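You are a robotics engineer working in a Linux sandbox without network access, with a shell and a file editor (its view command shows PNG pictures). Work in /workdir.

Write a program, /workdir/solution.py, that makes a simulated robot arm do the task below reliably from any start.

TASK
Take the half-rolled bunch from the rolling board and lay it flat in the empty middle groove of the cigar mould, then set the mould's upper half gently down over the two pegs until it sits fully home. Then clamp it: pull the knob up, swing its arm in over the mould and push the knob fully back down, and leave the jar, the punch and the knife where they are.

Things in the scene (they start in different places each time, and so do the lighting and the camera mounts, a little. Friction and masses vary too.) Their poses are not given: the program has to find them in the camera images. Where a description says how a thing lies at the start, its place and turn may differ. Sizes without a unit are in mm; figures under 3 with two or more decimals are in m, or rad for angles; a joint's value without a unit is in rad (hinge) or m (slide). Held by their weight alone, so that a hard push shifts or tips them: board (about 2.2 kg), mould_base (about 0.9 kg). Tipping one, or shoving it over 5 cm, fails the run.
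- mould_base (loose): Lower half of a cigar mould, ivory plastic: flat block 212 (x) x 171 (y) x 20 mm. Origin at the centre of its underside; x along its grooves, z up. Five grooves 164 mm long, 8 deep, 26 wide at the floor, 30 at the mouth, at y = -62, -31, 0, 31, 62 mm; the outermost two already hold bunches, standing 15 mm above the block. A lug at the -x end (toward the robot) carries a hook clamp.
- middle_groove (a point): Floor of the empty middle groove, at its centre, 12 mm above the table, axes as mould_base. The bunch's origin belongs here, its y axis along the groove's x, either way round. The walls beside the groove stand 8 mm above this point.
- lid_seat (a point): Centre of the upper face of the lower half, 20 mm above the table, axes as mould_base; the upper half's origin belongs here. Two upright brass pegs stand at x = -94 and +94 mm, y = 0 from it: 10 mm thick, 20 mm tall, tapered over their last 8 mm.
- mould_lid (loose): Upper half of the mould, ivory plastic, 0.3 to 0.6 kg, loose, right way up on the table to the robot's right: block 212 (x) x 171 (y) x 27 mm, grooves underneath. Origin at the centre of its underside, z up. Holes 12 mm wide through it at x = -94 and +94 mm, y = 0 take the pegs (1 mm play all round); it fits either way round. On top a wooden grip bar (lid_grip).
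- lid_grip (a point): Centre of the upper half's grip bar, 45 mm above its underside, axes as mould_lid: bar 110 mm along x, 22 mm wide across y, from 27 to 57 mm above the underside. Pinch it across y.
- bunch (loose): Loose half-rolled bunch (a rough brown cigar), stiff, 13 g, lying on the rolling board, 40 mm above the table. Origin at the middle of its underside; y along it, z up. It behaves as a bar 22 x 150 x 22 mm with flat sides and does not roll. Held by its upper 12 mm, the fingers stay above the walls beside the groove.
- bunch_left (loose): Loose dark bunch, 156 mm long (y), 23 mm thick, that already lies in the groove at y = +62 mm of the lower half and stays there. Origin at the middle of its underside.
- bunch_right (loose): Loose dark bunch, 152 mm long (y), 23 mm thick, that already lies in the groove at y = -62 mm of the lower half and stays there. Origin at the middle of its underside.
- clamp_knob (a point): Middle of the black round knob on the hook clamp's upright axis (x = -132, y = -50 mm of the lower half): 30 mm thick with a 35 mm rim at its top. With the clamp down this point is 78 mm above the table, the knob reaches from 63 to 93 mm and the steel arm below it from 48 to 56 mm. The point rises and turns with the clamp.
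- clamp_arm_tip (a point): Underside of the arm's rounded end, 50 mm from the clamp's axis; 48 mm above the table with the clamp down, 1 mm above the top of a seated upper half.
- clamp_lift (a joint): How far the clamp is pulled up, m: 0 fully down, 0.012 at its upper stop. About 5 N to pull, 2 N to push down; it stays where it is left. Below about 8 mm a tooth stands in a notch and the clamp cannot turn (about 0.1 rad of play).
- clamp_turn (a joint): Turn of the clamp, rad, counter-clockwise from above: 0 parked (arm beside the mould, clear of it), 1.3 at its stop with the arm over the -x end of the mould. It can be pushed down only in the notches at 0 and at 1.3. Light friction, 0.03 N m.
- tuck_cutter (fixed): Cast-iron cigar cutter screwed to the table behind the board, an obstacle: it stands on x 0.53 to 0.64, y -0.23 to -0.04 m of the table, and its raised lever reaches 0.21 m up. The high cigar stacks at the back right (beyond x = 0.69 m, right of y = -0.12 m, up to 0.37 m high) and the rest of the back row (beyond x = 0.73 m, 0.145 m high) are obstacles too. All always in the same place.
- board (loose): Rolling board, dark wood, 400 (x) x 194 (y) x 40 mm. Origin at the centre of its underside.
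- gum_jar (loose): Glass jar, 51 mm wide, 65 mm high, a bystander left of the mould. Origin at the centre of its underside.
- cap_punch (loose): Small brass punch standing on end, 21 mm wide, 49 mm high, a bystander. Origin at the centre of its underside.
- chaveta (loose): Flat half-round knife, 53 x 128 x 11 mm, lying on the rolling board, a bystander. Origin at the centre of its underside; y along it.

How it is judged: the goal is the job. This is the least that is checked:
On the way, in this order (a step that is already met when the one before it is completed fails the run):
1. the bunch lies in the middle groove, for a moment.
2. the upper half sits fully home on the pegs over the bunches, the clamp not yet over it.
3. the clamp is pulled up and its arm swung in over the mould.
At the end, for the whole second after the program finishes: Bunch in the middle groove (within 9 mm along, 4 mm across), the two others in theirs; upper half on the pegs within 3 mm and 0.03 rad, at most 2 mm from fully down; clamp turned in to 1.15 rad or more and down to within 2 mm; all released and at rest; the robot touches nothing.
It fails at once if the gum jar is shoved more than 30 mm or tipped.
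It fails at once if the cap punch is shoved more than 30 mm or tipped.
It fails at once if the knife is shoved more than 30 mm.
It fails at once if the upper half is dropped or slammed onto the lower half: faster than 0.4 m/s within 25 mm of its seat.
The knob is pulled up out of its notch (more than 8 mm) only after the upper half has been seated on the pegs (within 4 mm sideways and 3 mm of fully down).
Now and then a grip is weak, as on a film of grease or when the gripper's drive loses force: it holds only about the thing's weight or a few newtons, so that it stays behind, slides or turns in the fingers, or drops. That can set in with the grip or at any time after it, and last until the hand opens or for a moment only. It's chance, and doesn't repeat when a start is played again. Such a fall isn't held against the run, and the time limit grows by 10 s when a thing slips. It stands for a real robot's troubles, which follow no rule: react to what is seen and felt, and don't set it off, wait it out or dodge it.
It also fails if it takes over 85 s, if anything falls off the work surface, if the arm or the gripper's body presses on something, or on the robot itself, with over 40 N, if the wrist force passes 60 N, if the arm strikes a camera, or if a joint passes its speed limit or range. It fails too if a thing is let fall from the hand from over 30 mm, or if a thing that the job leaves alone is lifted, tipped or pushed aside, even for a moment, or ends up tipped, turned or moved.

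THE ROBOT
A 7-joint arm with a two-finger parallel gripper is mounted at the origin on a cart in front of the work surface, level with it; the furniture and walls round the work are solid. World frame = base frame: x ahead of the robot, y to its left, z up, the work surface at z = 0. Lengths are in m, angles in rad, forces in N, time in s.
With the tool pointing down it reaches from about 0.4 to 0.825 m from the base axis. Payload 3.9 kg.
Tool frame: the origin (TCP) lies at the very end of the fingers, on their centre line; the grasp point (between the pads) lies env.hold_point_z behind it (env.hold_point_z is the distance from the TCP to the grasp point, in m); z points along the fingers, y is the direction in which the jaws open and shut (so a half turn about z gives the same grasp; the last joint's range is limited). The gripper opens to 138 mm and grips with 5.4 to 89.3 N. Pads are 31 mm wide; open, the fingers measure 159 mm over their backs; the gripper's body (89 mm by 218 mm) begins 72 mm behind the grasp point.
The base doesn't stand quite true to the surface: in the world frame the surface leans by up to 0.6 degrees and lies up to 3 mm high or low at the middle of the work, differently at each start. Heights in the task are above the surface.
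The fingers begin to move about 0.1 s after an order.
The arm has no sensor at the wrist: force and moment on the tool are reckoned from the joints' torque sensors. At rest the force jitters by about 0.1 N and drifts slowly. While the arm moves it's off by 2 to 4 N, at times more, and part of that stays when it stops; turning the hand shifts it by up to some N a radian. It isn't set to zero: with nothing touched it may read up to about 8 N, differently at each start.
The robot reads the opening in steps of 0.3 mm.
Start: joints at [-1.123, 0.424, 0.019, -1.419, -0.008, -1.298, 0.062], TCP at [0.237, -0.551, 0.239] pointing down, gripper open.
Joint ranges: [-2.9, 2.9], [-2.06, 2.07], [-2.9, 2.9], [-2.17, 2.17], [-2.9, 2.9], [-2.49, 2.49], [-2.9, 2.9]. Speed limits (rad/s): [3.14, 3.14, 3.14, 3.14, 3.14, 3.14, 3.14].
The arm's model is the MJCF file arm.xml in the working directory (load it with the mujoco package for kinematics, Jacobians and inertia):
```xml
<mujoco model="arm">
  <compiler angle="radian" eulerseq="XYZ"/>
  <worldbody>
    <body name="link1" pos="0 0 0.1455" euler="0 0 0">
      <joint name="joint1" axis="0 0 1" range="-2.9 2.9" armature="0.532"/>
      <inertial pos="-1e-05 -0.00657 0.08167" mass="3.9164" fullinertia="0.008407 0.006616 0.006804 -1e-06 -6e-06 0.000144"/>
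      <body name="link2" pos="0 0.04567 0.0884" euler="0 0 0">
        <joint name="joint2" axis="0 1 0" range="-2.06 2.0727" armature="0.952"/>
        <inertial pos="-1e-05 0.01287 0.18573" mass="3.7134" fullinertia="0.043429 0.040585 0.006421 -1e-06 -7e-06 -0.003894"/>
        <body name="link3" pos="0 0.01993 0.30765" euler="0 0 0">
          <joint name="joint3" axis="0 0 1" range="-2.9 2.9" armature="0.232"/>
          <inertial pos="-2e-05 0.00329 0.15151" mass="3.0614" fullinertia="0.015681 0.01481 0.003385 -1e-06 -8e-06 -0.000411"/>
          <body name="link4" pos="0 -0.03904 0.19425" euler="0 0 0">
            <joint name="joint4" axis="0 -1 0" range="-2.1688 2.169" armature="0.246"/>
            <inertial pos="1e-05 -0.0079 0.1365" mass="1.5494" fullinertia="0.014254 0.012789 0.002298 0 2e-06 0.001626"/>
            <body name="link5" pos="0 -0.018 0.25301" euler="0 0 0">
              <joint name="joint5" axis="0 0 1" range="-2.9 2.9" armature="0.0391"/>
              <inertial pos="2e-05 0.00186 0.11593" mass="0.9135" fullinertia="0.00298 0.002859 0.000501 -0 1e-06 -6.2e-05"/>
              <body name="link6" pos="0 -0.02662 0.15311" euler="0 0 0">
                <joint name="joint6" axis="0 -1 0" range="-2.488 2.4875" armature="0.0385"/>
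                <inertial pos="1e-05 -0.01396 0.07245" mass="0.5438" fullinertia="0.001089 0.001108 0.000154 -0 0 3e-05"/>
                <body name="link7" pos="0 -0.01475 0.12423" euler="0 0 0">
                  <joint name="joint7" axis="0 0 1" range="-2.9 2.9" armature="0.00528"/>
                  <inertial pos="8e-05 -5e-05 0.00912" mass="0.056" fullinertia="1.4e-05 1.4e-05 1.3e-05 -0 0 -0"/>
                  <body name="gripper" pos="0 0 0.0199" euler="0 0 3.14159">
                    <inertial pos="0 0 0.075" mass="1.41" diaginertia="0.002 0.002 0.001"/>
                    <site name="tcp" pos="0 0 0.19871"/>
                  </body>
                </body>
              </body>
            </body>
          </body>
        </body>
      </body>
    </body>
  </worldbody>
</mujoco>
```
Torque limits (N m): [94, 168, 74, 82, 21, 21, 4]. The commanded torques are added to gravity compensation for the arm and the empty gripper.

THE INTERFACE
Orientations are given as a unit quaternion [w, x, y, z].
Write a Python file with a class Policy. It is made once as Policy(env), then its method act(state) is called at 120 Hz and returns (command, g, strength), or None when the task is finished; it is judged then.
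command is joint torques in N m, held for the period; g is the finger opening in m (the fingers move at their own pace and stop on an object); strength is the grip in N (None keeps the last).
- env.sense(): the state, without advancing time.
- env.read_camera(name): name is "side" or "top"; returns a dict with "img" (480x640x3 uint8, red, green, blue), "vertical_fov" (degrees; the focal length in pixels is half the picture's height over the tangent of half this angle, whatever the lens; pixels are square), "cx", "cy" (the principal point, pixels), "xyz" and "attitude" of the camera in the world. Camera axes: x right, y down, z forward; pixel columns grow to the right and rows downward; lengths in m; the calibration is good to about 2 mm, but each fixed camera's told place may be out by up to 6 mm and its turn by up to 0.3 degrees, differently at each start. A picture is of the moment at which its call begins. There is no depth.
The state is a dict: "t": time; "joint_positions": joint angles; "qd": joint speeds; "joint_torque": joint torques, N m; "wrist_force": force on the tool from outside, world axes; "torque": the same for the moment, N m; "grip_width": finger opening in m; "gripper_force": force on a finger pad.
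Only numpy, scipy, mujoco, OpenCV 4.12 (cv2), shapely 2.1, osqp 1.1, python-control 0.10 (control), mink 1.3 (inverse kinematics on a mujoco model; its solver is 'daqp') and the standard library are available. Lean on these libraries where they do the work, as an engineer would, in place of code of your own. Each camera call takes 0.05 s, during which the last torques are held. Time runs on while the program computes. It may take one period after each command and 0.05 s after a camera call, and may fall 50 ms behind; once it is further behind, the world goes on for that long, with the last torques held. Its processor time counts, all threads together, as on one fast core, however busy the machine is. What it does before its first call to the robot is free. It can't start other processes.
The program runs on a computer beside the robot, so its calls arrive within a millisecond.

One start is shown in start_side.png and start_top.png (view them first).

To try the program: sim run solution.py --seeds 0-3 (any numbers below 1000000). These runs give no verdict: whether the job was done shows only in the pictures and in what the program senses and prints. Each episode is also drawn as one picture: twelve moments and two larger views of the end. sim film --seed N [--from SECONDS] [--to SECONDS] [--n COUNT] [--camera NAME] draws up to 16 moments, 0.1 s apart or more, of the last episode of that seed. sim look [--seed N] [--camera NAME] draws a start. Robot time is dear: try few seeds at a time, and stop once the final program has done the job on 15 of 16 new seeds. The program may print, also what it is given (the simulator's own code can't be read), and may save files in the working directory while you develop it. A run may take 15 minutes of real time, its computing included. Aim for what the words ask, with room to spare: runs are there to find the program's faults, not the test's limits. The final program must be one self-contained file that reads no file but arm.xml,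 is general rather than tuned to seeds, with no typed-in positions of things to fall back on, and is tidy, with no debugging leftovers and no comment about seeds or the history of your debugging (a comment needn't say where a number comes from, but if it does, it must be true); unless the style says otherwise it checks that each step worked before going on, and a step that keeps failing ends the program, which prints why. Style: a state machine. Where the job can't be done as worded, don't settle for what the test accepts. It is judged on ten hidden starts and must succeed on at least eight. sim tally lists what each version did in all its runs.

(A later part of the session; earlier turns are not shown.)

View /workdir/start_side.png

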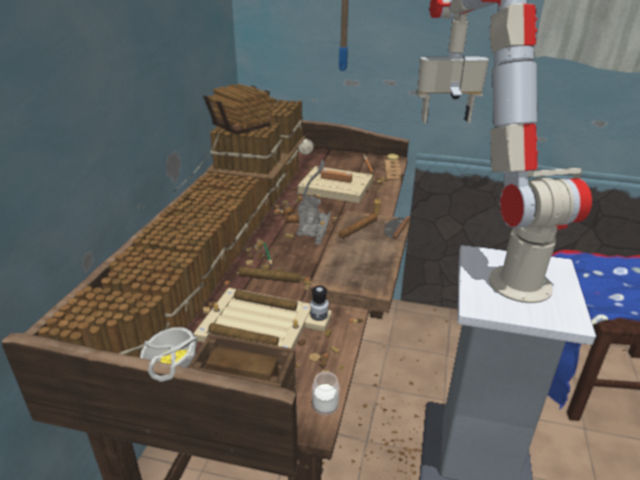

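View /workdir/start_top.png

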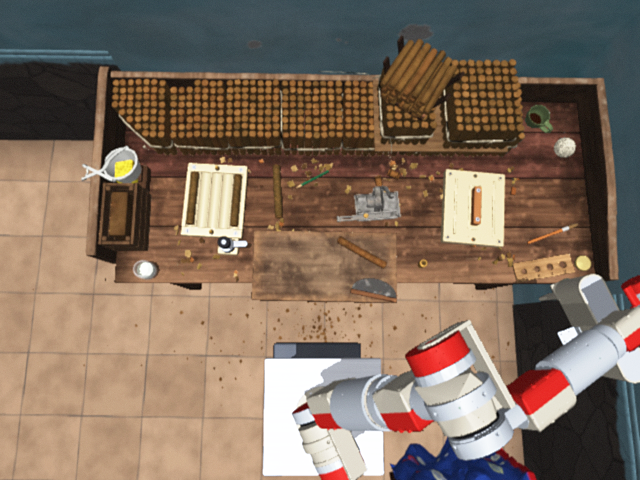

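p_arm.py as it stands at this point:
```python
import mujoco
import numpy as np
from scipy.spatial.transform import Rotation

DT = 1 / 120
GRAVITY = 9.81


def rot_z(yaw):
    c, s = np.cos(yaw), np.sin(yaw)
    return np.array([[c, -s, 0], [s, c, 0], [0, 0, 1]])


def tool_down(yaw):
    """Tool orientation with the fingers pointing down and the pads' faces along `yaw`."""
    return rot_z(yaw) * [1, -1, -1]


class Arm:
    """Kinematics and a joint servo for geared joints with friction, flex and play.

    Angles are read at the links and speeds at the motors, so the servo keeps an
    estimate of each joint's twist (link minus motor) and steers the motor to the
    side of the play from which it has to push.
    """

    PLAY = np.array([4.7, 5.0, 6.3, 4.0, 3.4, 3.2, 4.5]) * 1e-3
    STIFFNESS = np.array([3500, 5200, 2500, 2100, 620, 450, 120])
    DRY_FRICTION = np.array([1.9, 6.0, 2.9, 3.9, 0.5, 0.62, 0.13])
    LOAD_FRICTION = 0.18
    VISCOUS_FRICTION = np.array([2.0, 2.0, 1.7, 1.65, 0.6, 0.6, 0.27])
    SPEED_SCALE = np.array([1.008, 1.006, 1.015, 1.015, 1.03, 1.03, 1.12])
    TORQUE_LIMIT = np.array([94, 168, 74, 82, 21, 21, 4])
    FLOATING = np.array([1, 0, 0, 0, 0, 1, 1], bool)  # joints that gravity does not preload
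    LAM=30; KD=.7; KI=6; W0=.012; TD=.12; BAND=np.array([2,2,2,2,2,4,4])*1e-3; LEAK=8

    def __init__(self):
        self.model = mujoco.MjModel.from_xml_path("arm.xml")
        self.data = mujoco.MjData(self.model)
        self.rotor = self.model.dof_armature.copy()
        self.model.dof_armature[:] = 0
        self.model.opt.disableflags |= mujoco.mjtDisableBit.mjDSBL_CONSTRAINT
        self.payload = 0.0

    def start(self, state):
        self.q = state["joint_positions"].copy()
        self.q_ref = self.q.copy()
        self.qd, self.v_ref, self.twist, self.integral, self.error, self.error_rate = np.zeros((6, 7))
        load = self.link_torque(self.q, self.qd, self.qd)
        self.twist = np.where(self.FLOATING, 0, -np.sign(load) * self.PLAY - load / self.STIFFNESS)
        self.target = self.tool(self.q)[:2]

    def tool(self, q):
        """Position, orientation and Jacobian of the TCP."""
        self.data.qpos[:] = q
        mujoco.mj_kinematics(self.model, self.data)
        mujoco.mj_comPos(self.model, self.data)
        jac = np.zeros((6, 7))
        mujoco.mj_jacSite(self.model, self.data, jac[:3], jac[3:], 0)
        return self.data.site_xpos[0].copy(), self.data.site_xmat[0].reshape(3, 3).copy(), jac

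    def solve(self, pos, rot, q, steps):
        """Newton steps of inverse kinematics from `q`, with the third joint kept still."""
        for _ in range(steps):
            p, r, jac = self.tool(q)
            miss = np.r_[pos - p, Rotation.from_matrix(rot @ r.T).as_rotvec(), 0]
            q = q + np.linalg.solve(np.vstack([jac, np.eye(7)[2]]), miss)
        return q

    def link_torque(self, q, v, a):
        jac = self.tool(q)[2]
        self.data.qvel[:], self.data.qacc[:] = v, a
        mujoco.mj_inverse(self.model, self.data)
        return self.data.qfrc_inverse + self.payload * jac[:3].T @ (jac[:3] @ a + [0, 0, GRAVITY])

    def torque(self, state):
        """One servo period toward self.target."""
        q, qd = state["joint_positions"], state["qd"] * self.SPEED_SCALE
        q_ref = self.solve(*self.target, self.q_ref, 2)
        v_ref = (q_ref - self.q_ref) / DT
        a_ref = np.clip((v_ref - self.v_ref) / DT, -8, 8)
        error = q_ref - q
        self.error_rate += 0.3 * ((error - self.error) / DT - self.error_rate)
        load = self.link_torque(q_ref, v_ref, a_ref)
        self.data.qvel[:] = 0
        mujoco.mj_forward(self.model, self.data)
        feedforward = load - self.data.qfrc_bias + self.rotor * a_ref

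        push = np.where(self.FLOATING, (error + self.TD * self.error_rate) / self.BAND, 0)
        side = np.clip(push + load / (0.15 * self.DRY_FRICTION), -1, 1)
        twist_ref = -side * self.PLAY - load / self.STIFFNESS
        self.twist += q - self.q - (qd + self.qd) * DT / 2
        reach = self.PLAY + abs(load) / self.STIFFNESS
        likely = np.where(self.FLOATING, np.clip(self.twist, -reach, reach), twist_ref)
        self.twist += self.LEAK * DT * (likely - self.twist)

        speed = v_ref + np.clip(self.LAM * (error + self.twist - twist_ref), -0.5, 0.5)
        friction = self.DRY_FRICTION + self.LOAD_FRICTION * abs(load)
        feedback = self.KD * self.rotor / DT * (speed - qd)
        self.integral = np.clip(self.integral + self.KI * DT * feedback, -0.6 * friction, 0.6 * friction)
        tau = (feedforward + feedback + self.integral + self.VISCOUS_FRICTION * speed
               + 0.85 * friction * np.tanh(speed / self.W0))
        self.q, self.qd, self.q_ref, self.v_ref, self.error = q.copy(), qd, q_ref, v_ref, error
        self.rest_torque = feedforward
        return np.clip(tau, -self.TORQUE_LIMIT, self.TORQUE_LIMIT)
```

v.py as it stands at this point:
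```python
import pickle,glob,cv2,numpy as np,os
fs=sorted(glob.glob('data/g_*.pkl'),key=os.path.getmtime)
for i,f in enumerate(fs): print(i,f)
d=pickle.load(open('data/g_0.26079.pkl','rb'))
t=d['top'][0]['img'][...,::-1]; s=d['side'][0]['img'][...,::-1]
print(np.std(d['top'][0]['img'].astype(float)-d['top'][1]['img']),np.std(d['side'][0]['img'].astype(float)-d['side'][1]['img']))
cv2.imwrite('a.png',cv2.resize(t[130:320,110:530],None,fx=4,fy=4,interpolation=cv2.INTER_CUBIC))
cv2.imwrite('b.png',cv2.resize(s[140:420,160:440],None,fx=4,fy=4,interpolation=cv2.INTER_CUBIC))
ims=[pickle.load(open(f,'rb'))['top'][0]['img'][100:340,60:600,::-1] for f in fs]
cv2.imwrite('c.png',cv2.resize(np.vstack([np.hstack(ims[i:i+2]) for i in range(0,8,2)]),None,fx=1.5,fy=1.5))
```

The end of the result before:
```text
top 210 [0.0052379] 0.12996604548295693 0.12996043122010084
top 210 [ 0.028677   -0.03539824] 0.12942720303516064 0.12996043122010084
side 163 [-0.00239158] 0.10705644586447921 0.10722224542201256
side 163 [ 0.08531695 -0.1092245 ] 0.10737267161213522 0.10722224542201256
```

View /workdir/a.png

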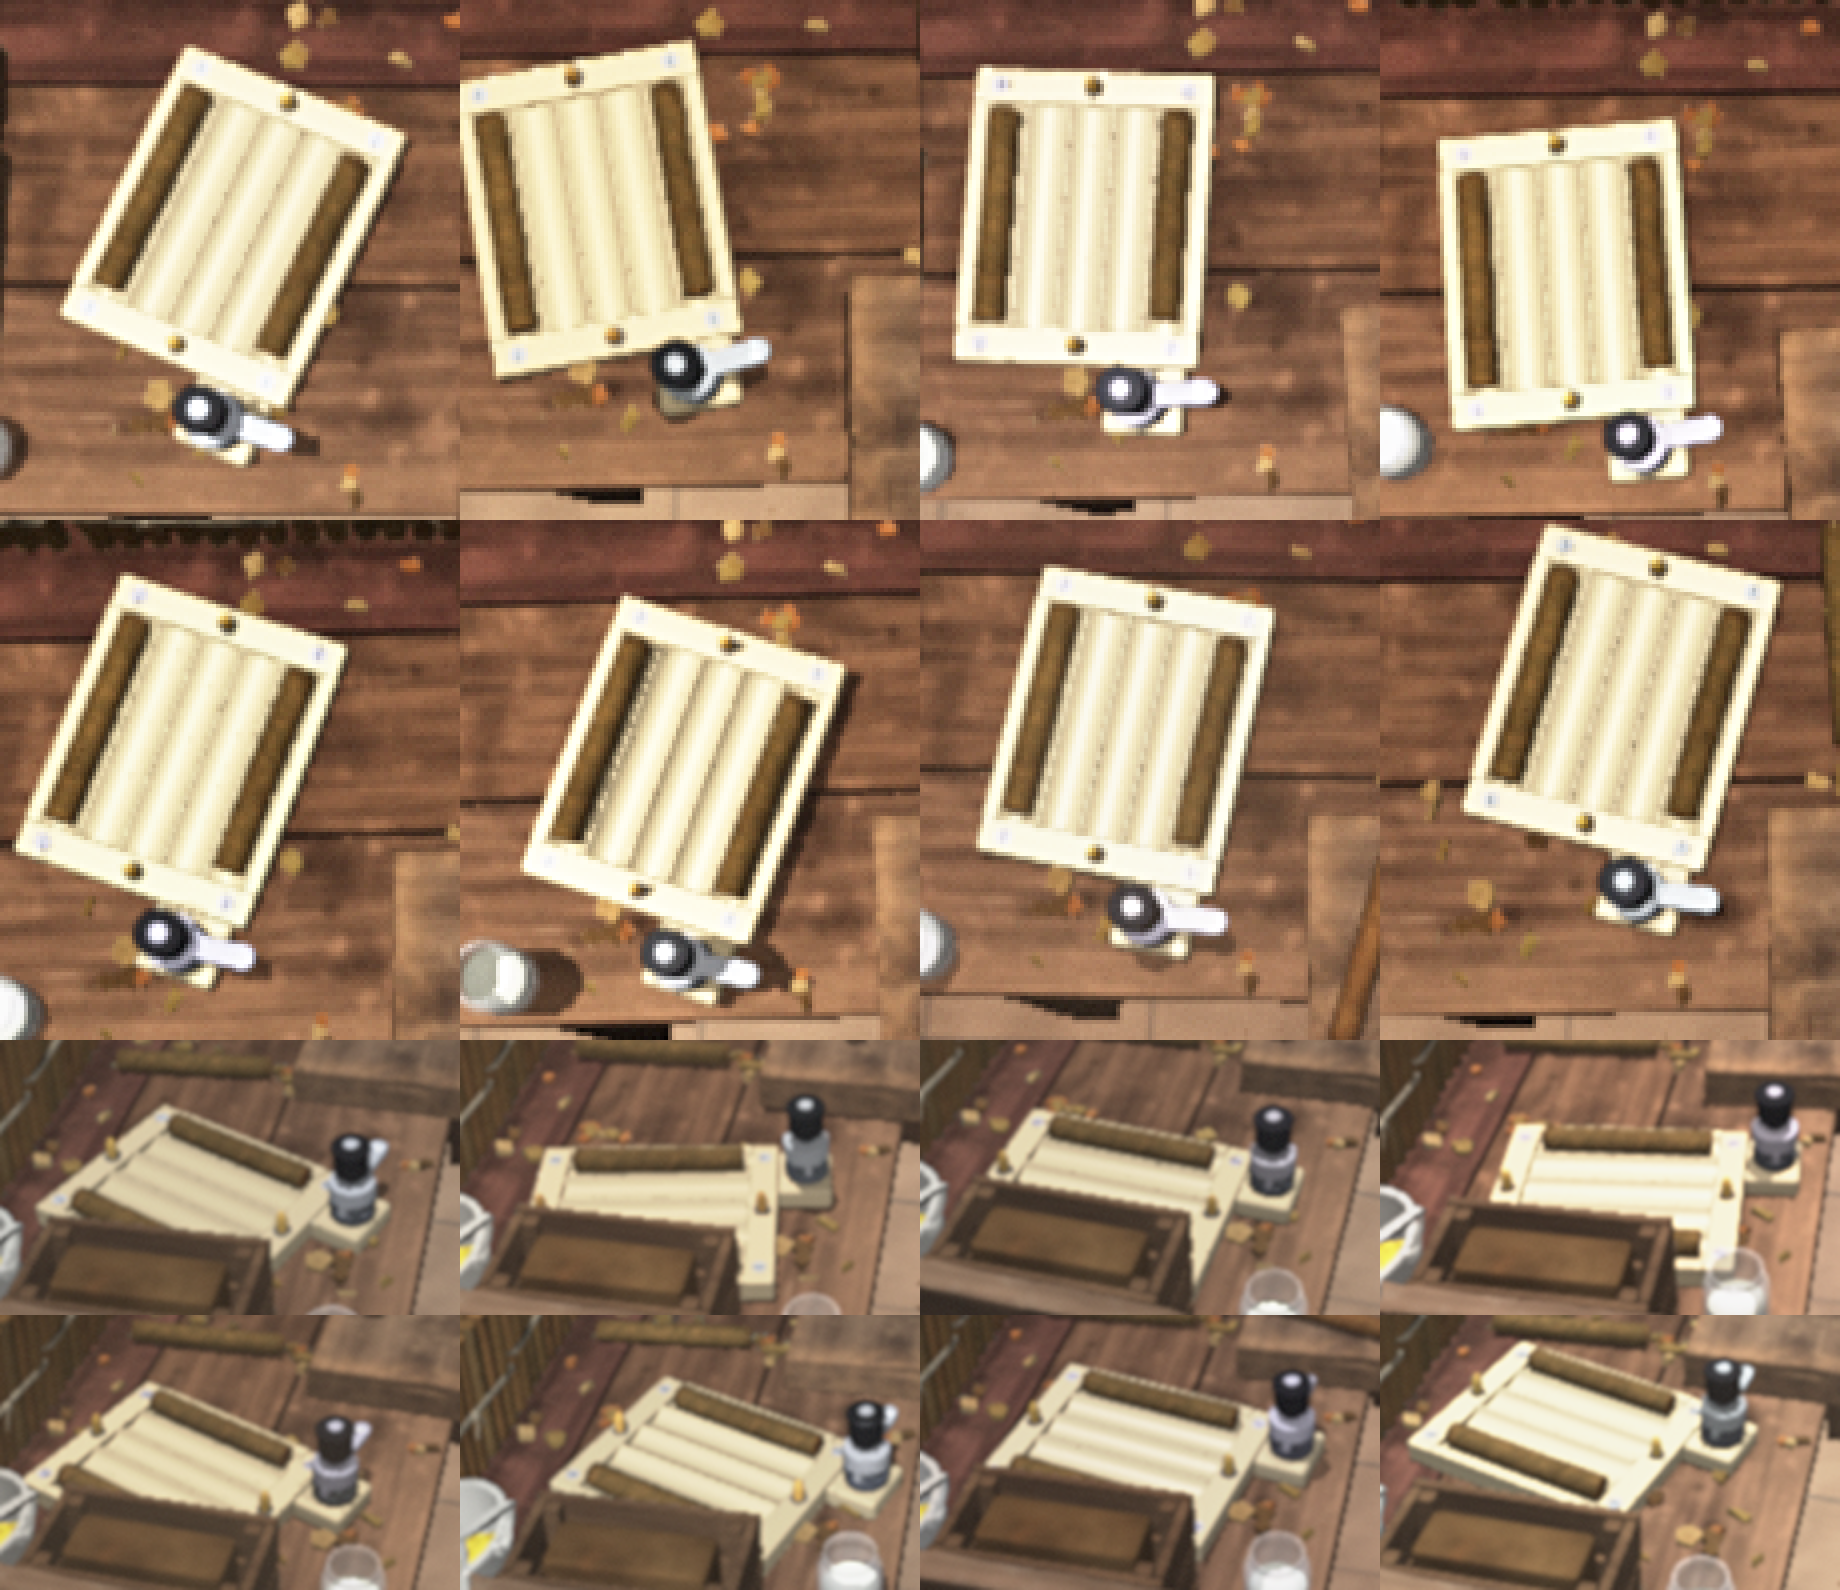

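```bash
cd /workdir; cat > p_vis.py <<'E'


# ---------------------------------------------------------------- vision

def frame(pose):
    """4x4 transform of (x, y, z, tilt about x, tilt about y, yaw)."""
    t = np.eye(4)
    t[:3, :3] = cv2.Rodrigues(np.array([pose[3], pose[4], 0.0]))[0] @ rot_z(pose[5])
    t[:3, 3] = pose[:3]
    return t


def apply(t, points):
    return np.asarray(points) @ t[:3, :3].T + t[:3, 3]


def unit(v):
    return v / np.linalg.norm(v, axis=-1, keepdims=True)


def sample(img, pixels):
    pixels = pixels.astype(np.float32)
    return cv2.remap(img, pixels[..., 0], pixels[..., 1], cv2.INTER_CUBIC)


class Prism:
    """Upright block with rounded corners that looks brighter than what surrounds it."""

    def __init__(self, size, low, high, radius=0.0, centre=(0, 0), step=0.004):
        self.low, self.high, self.step = low, high, step
        x, y = np.array(size) / 2 - radius + 1e-6
        ring = shapely.box(-x, -y, x, y).buffer(radius).exterior
        along = np.arange(0, ring.length, step)
        here, ahead = (shapely.get_coordinates(ring.interpolate(along + d)) for d in (0, 1e-5))
        tangent = unit(ahead - here) * (1 if ring.is_ccw else -1)
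        keep = np.linalg.norm(abs(here) - np.array(size) / 2, axis=1) > (0 if radius else 0.006)
        self.rim = here[keep] + centre
        self.normal = np.c_[tangent[:, 1], -tangent[:, 0], 0 * along][keep]

    def edges(self, eye):
        """Points, directions and outward directions of the edges that show from `eye`."""
        up = np.array([0, 0, 1.0])
        top = np.c_[self.rim, np.full(len(self.rim), self.high)]
        tangent = np.cross(up, self.normal)
        facing = np.sum(unit(eye - top) * self.normal, axis=1)
        height = self.high - self.low
        parts = [(top, tangent, self.normal)]
        wide = facing * height > 0.012
        parts.append((top[wide] - height * up, tangent[wide], self.normal[wide]))
        if height > 0.05 and facing.max() > 0.5:
            drop = np.arange(0.01, height - 0.01, self.step)[:, None] * up
            for i in np.flatnonzero(facing * np.roll(facing, 1) < 0):
                parts.append((top[i] - drop, up + 0 * drop, self.normal[i] + 0 * drop))
        return [np.vstack(part) for part in zip(*parts)]


# Shapes with the colour channel in which their edges are clearest. The hand's frame is the tool's, z up.
RED, GREEN, BLUE = range(3)
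SHAPES = {
    "hand": ([Prism((0.060, 0.212), 0.085, 0.185, 0.026)], BLUE),
    "mould": ([Prism(BLOCK, 0, SEAT_Z),
               Prism((0.014, 0.014), KNOB_TOP, KNOB_TOP, 0.007, KNOB_XY, 0.002)], RED),
    "lid": ([Prism(BLOCK, 0, LID_THICKNESS)], RED),
}


class Picture:
    """A camera image, its told calibration, and where the arm was when it was taken."""

    def __init__(self, name, shot, hand, skeleton):
        self.name, self.hand = name, hand
        self.img = shot["img"].astype(np.float32)
        self.focal = self.img.shape[0] / 2 / np.tan(np.radians(shot["vertical_fov"]) / 2)
        self.centre = np.array([shot["cx"], shot["cy"]])
        self.eye = np.asarray(shot["xyz"])
        self.rot = Rotation.from_quat(np.roll(shot["attitude"], -1)).as_matrix()
        self.arm_mask = np.zeros(self.img.shape[:2], np.float32)
        for point, radius in skeleton:
            depth = (point - self.eye) @ self.rot[:, 2]
            u, v = self.project(point, np.zeros(6))
            cv2.circle(self.arm_mask, (round(u), round(v)), round(self.focal * radius / depth), 1, -1)

    def project(self, points, mount_error):
        local = (points - self.eye - mount_error[:3]) @ self.rot @ cv2.Rodrigues(mount_error[3:])[0]
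        return local[..., :2] / local[..., 2:] * self.focal + self.centre


Sighting = namedtuple("Sighting", "picture body points pixels normals share")


class Scene:
    """Least-squares estimate of the camera mounts, the table and the bodies, from their edges.

    A body is (shape, parent, number), with its pose given in its parent: the table or
    the hand. Sightings of the hand tie everything to the robot's own frame.
    """

    HAND = ("hand", "hand", 0)
    EDGE_NOISE = 0.6  # pixels

    def __init__(self):
        self.value, self.prior, self.sightings = {}, {}, []
        for name in CAMERAS:
            self.declare(name, np.zeros(6), [0.004] * 3 + [0.003] * 3)
            self.declare((name, "bloom"), [0.0], [0.2])
        self.declare("table", np.zeros(3), [0.002, 0.005, 0.005])
        self.value[self.HAND] = np.zeros(6)

    def declare(self, key, value, spread):
        self.value[key] = np.array(value, float)
        self.prior[key] = (np.array(value, float), np.array(spread))

    def add_body(self, shape, parent, pose, spread):
        body = (shape, parent, len(self.value))
        self.declare(body, pose, spread)
        return body

    def table(self):
        height, tilt_x, tilt_y = self.value["table"]
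        return frame([0, 0, height + WORK_CENTRE_X * tilt_y, tilt_x, tilt_y, 0])

    def pose(self, body, picture=None):
        return (self.table() if body[1] == "table" else picture.hand) @ frame(self.value[body])

    def project(self, picture, points):
        return picture.project(points, self.value[picture.name])

    def match(self, picture, body, search):
        """Find the body's edges within `search` pixels of where they are expected."""
        prisms, channel = SHAPES[body[0]]
        t = self.pose(body, picture)
        eye = apply(np.linalg.inv(t), picture.eye)
        points, along, outward = (np.vstack(part) for part in zip(*(p.edges(eye) for p in prisms)))
        pixels, ahead, outside = (self.project(picture, apply(t, points + 1e-3 * d)) for d in (0, along, outward))
        normals = unit((ahead - pixels)[:, ::-1] * [1, -1])
        normals *= np.sign(np.sum(normals * (outside - pixels), axis=1))[:, None]
        clear = sample(picture.arm_mask, pixels[None])[0] < 0.5
        if clear.sum() < 10:
            return Sighting(picture, body, points[:0], pixels[:0], normals[:0], 0.0)
        points, pixels, normals = points[clear], pixels[clear], normals[clear]
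        img = np.ascontiguousarray(picture.img[..., channel])

        def contrast(at):
            return sample(img, at - 0.7 * normals[:, None]) - sample(img, at + 0.7 * normals[:, None])

        steps = np.arange(-search, search + 0.1, 0.5)
        shifts = np.stack(np.meshgrid(steps, steps), -1).reshape(-1, 2)
        pixels = pixels + shifts[np.sqrt(contrast(pixels[:, None] + shifts).clip(0)).sum(0).argmax()]
        offsets = np.arange(-3, 3.1, 0.25)
        profile = contrast(pixels[:, None] + offsets[:, None] * normals[:, None])
        peak = profile.max(1, keepdims=True)
        crest = offsets[profile.argmax(1)]
        weight = (profile - 0.6 * peak).clip(1e-6) * (abs(offsets - crest[:, None]) < 1.6)
        pixels = pixels + (weight @ offsets / weight.sum(1))[:, None] * normals
        good = (peak[:, 0] > 12) & (abs(crest) < 1.6)
        return Sighting(picture, body, points[good], pixels[good], normals[good], good.mean())

    def misfit(self, s):
        expected = self.project(s.picture, apply(self.pose(s.body, s.picture), s.points))
        return np.sum((expected - s.pixels) * s.normals, axis=1) + self.value[s.picture.name, "bloom"]

    def fit(self, sightings, keys):
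        """Adjust the values under `keys` to the sightings and the priors, discounting outliers."""
        splits = np.cumsum([len(self.value[k]) for k in keys])[:-1]
        mean, spread = (np.concatenate([self.prior[k][i] for k in keys]) for i in (0, 1))

        def residual(x):
            self.value.update(zip(keys, np.split(mean + x * spread, splits)))
            r = np.concatenate([self.misfit(s) for s in sightings])
            return np.r_[np.sign(r) * 0.35 * np.sqrt(np.log1p((r / 0.35) ** 2)) / self.EDGE_NOISE, x]

        start = (np.concatenate([self.value[k] for k in keys]) - mean) / spread
        step = least_squares(lambda dx: residual(start + dx), 0 * start, ftol=1e-4, max_nfev=12).x
        residual(start + step)

    def locate(self, body, pictures, search):
        """Fit one body's pose to the pictures; returns its sightings."""
        for reach in (search, 1, 0):
            sightings = [self.match(picture, body, reach) for picture in pictures]
            self.fit(sightings, [body])
        return sightings

    def learn(self, sightings):
        """Keep the sightings and adjust everything to all that are kept."""
        self.sightings += sightings
        bodies = dict.fromkeys(s.body for s in self.sightings if s.body != self.HAND)
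        self.fit(self.sightings, [*CAMERAS, *((name, "bloom") for name in CAMERAS), "table", *bodies])

    def plan_view(self, picture, t, xs, ys, z):
        """Colours and arm mask on a grid in the plane at height z of frame t."""
        grid = np.stack(np.meshgrid(xs, ys, [z], indexing="ij"), -1)[:, :, 0]
        pixels = self.project(picture, apply(t, grid))
        return sample(picture.img, pixels).clip(1), sample(picture.arm_mask, pixels) > 0.5

    def search(self, picture, z, feature, pattern, yaws, area=BENCH, cell=0.004):
        """Best (score, x, y, yaw) of a pattern in a feature of the colours, at height z.

        The pattern gives the masks in which the feature should be high and low.
        """
        margin = round(0.15 / cell)
        xs, ys = (np.arange(low - margin * cell, high + margin * cell, cell) for low, high in area)
        colours, hidden = self.plan_view(picture, self.table(), xs, ys, z)
        plane = np.where(hidden, 0, feature(colours)).astype(np.float32)
        u, v = np.mgrid[-margin:margin + 1, -margin:margin + 1] * cell
        found = []
        for yaw in yaws:
            c, s = np.cos(yaw), np.sin(yaw)
            high, *lows = (cv2.matchTemplate(plane, (mask / mask.sum()).astype(np.float32), cv2.TM_CCORR)
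                           for mask in pattern(c * u + s * v, c * v - s * u))
            _, score, _, (j, i) = cv2.minMaxLoc(high - (np.max(lows, 0) + np.mean(lows, 0)) / 2)
            found.append((score, xs[i + margin], ys[j + margin], yaw))
        return max(found)


def ivory(colours):
    r, g, b = np.moveaxis(colours, -1, 0)
    return (g > 0.88 * r) & (g > 90) & ((b < 0.92 * g) | (g > 215))


def tobacco(colours):
    """Colour saturation of browns: high on a bunch, lower on wood, near nought on ivory."""
    r, g, b = np.moveaxis(colours, -1, 0)
    return (1 - b / g).clip(0.2, 0.6) * (r > g)


def rectangle(x, y, length, width):
    return (abs(x) < length / 2) & (abs(y) < width / 2)


def block_pattern(x, y, dark):
    block = rectangle(x, y, *BLOCK)
    return block & ~dark, rectangle(x, y, *(BLOCK + 0.024)) & ~block, dark


def mould_pattern(x, y):
    return block_pattern(x, y, rectangle(x, abs(y) - OUTER_GROOVE_Y, 0.14, 0.018))


def lid_pattern(x, y):
    return block_pattern(x, y, rectangle(x, y, 0.09, 0.012))


def bunch_pattern(x, y):
    ends = rectangle(abs(x) - BUNCH_LENGTH / 2 - 0.008, y, 0.016, 0.02)
    return (rectangle(x, y, BUNCH_LENGTH, 0.02),
            *(rectangle(x, y + side, BUNCH_LENGTH, 0.01) | ends for side in (-0.017, 0.017)))
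E
cat > p_head.py <<'E'
"""Cigar mould: lay the bunch in the middle groove, seat the lid on its pegs, close the clamp."""
from collections import Counter, namedtuple

import cv2
import mujoco
import numpy as np
import shapely
from scipy.optimize import least_squares
from scipy.spatial.transform import Rotation

cv2.setNumThreads(1)

CAMERAS = ("top", "side")

# Dimensions from the task, in m and rad.
BLOCK = np.array([0.212, 0.171])
SEAT_Z = 0.020
GROOVE_Z = 0.012
OUTER_GROOVE_Y = 0.062
PEG_HEIGHT = 0.020
LID_THICKNESS = 0.027
BAR_WIDTH = 0.022
BOARD_Z = 0.040
BUNCH_LENGTH = 0.150
BUNCH_WIDTH = 0.022
KNOB_XY = np.array([-0.132, -0.050])
KNOB_TOP = 0.093
CLAMP_LIFT = 0.012
CLAMP_TURN = 1.3

BENCH = ((0.30, 0.70), (-0.62, 0.50))  # x and y ranges of the free work surface
WORK_CENTRE_X = 0.55
E
python - <<'E'
s=open('p_arm.py').read()
s=s.replace('''    def link_torque(''','''    def hand(self, q):
        """The tool's frame turned over so that its z points up."""
        t = np.eye(4)
        t[:3, 3], rot, _ = self.tool(q)
        t[:3, :3] = rot * [1, -1, -1]
        return t

    def skeleton(self, q):
        """Spheres (centre, radius) that cover the arm above the gripper's body."""
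        self.tool(q)
        spheres = []
        for link, start, end, radius in self.LIMBS:
            body = self.data.body(link)
            points = np.linspace(start, end, 8) @ body.xmat.reshape(3, 3).T + body.xpos
            spheres += [(point, radius) for point in points]
        return spheres

    def link_torque(''')
s=s.replace('''    LAM=''','''    LIMBS = (("link2", (0, 0.02, 0), (0, 0.02, 0.5), 0.08),
             ("link4", (0, -0.02, 0), (0, 0.1, 0), 0.085),
             ("link4", (0, -0.018, 0), (0, -0.018, 0.4), 0.052),
             ("link6", (0, -0.01, 0), (0, 0.06, 0), 0.05),
             ("link6", (0, -0.015, 0), (0, -0.015, 0.14), 0.036))
    LAM=''')
s=s[s.index('DT ='):]
open('p_arm.py','w').write(s)
E
cat > off.py <<'E'
exec(open('p_head.py').read()+open('p_arm.py').read()+open('p_vis.py').read())
import pickle,glob,os,time
np.set_printoptions(precision=4,suppress=True,linewidth=160)
A=Arm()
def pics(s):
    q=s['st']['joint_positions']
    return [Picture(c,s[c][0] if isinstance(s[c],list) else s[c],A.hand(q),A.skeleton(q)) for c in CAMERAS]
def draw(sc,ss,fn='a.png',cols=4):
    T=[]
    for s in ss:
        if not len(s.pixels): continue
        u,v=((s.pixels.min(0)+s.pixels.max(0))/2).astype(int);o=np.array([u-60,v-55]).clip(0,[520,370])
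        im=cv2.resize(s.picture.img[o[1]:o[1]+110,o[0]:o[0]+120,::-1].astype(np.uint8),None,fx=4,fy=4,interpolation=cv2.INTER_CUBIC)
        for p,n,r in zip(s.pixels,s.normals,sc.misfit(s)):
            a=(p-o+.5)*4-.5;b=a-n*r*20
            cv2.line(im,tuple(a.round().astype(int)),tuple(b.round().astype(int)),(0,255,0),1);cv2.circle(im,tuple(a.round().astype(int)),1,(0,0,255),-1)
        T.append(im)
    while len(T)%cols:T.append(T[0]*0)
    cv2.imwrite(fn,np.vstack([np.hstack(T[i:i+cols]) for i in range(0,len(T),cols)]))
FLAT=[.02,.02,1e-4,1e-4,1e-4,.2]
def survey(sc,top):
    yaws=np.arange(-np.pi/2,np.pi/2,.08);B=[]
    for n,z,p in(('mould',.025,mould_pattern),('lid',.03,lid_pattern)):
        r=sc.search(top,z,ivory,p,yaws);b=sc.add_body(n,'table',[r[1],r[2],0,0,0,r[3]],FLAT);s=sc.locate(b,[top],3);B.append(b)
        print(n,np.array(r),sc.value[b][[0,1,5]],round(s[0].share,2),np.median(abs(sc.misfit(s[0]))).round(2))
    return B
E
cat > o1.py <<'E'
exec(open('off.py').read())
for f in sorted(glob.glob('data/g_*.pkl'),key=os.path.getmtime):
    top,side=pics(pickle.load(open(f,'rb')));sc=Scene();t=time.process_time();survey(sc,top)
    r=sc.search(top,.054,tobacco,bunch_pattern,np.arange(0,np.pi,.08),((.3,.51),(-.25,.3)));print('  bunch',np.array(r),np.hypot(*r[1:3]),time.process_time()-t)
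SC=[]
for f in('probe','probe2'):
    P=[pics(s) for s in pickle.load(open(f'data/{f}.pkl','rb'))[1]]
    P0=pics(pickle.load(open('data/g_0.26079.pkl' if f=='probe' else 'data/g_0.27166.pkl','rb')))
    if f=='probe':P=P[1:]
    sc=Scene();t=time.process_time();sc.learn([sc.match(p,sc.HAND,6) for pp in P for p in pp]);print(time.process_time()-t)
    B=survey(sc,P0[0]);sc.learn([sc.match(p,b,4) for p in P0 for b in B]);SC.append(sc)
    print(sc.value)
draw(sc,sc.sightings[:12]+sc.sightings[-4:])
E
python o1.py
```

View /workdir/a.png

```text
mould [ 0.7716  0.564   0.332  -0.3708] [ 0.5674  0.3328 -0.3866] 0.92 0.43
lid [ 0.7868  0.54   -0.432   0.6692] [ 0.5417 -0.4367  0.6563] 0.97 0.33
  bunch [ 0.1833  0.424  -0.07    1.12  ] 0.4297394559497652 0.34786612299999997
mould [0.8386 0.548  0.376  0.1892] [0.5492 0.3782 0.1707] 0.98 0.32
lid [ 0.8816  0.52   -0.396  -0.2908] [ 0.5207 -0.3972 -0.2849] 0.99 0.33
  bunch [0.1839 0.432  0.058  1.84  ] 0.43587612919268737 0.32941933599999995
mould [ 0.844   0.556   0.368  -0.0508] [ 0.5571  0.3687 -0.0527] 0.99 0.4
lid [ 0.8437  0.524  -0.436   0.2692] [ 0.5237 -0.4358  0.2572] 0.99 0.32
  bunch [0.1872 0.46   0.074  1.68  ] 0.4659141551831199 0.33157937699999973
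mould [0.8055 0.528  0.352  0.1092] [0.5296 0.3529 0.0803] 0.99 0.31
lid [ 0.8438  0.472  -0.368   0.2692] [ 0.4712 -0.3684  0.3034] 0.98 0.21
  bunch [0.1895 0.452  0.05   1.28  ] 0.4547570780097879 0.3238137139999999
mould [ 0.8319  0.576   0.34   -0.3708] [ 0.5768  0.3407 -0.3576] 0.95 0.22
lid [ 0.8684  0.528  -0.384   0.4292] [ 0.5278 -0.387   0.4438] 1.0 0.35
  bunch [0.2043 0.44   0.026  1.36  ] 0.44076751241442497 0.3342370080000001
mould [ 0.7831  0.54    0.328  -0.3708] [ 0.5428  0.3266 -0.3517] 0.93 0.38
lid [ 0.8066  0.488  -0.34    0.2692] [ 0.489  -0.3408  0.3073] 1.0 0.29
  bunch [0.2323 0.508  0.266  2.8   ] 0.5734282867107278 0.3347522380000001
mould [ 0.7801  0.548   0.336  -0.2108] [ 0.5504  0.3357 -0.1714] 0.99 0.4
lid [ 0.8453  0.552  -0.46    0.9092] [ 0.5567 -0.4625  0.9125] 1.0 0.62
  bunch [0.1513 0.4    0.15   2.88  ] 0.42720018726587694 0.344195123
mould [ 0.7879  0.576   0.284  -0.2908] [ 0.5799  0.2831 -0.261 ] 0.99 0.36
lid [ 0.8829  0.456  -0.38    0.6692] [ 0.4566 -0.382   0.6679] 1.0 0.3
  bunch [ 0.1926  0.456  -0.058   2.24  ] 0.4596737973824484 0.34119916100000003
0.552545694
mould [ 0.7858  0.552   0.332  -0.3708] [ 0.5527  0.332  -0.3974] 0.84 0.69
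lid [ 0.8024  0.528  -0.432   0.6692] [ 0.528  -0.433   0.6545] 0.97 0.3
{'top': array([-0.0025, -0.    , -0.013 , -0.0039, -0.0019, -0.0019]), ('top', 'bloom'): array([0.3077]), 'side': array([ 0.0013,  0.0031, -0.0082,  0.0037,  0.0028,  0.0027]), ('side', 'bloom'): array([0.0623]), 'table': array([-0.0089,  0.0051,  0.0022]), ('hand', 'hand', 0): array([0., 0., 0., 0., 0., 0.]), ('mould', 'table', 6): array([ 0.5567,  0.3331,  0.    ,  0.    ,  0.    , -0.3937]), ('lid', 'table', 7): array([ 0.5348, -0.4321, -0.    , -0.    ,  0.    ,  0.6564])}
0.5338561850000003
mould [0.8325 0.548  0.368  0.1892] [0.5483 0.3703 0.1697] 0.98 0.24
lid [ 0.881   0.52   -0.396  -0.2908] [ 0.5226 -0.3987 -0.28  ] 0.99 0.23
{'top': array([-0.0015, -0.0071, -0.0145,  0.0035, -0.002 , -0.0027]), ('top', 'bloom'): array([0.1719]), 'side': array([-0.0027, -0.0009, -0.0122, -0.0017, -0.0034, -0.0039]), ('side', 'bloom'): array([-0.1821]), 'table': array([-0.01  , -0.0011,  0.0009]), ('hand', 'hand', 0): array([0., 0., 0., 0., 0., 0.]), ('mould', 'table', 6): array([ 0.551 ,  0.3734, -0.    ,  0.    ,  0.    ,  0.1688]), ('lid', 'table', 7): array([ 0.5246, -0.4   , -0.    , -0.    , -0.    , -0.2793])}
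```

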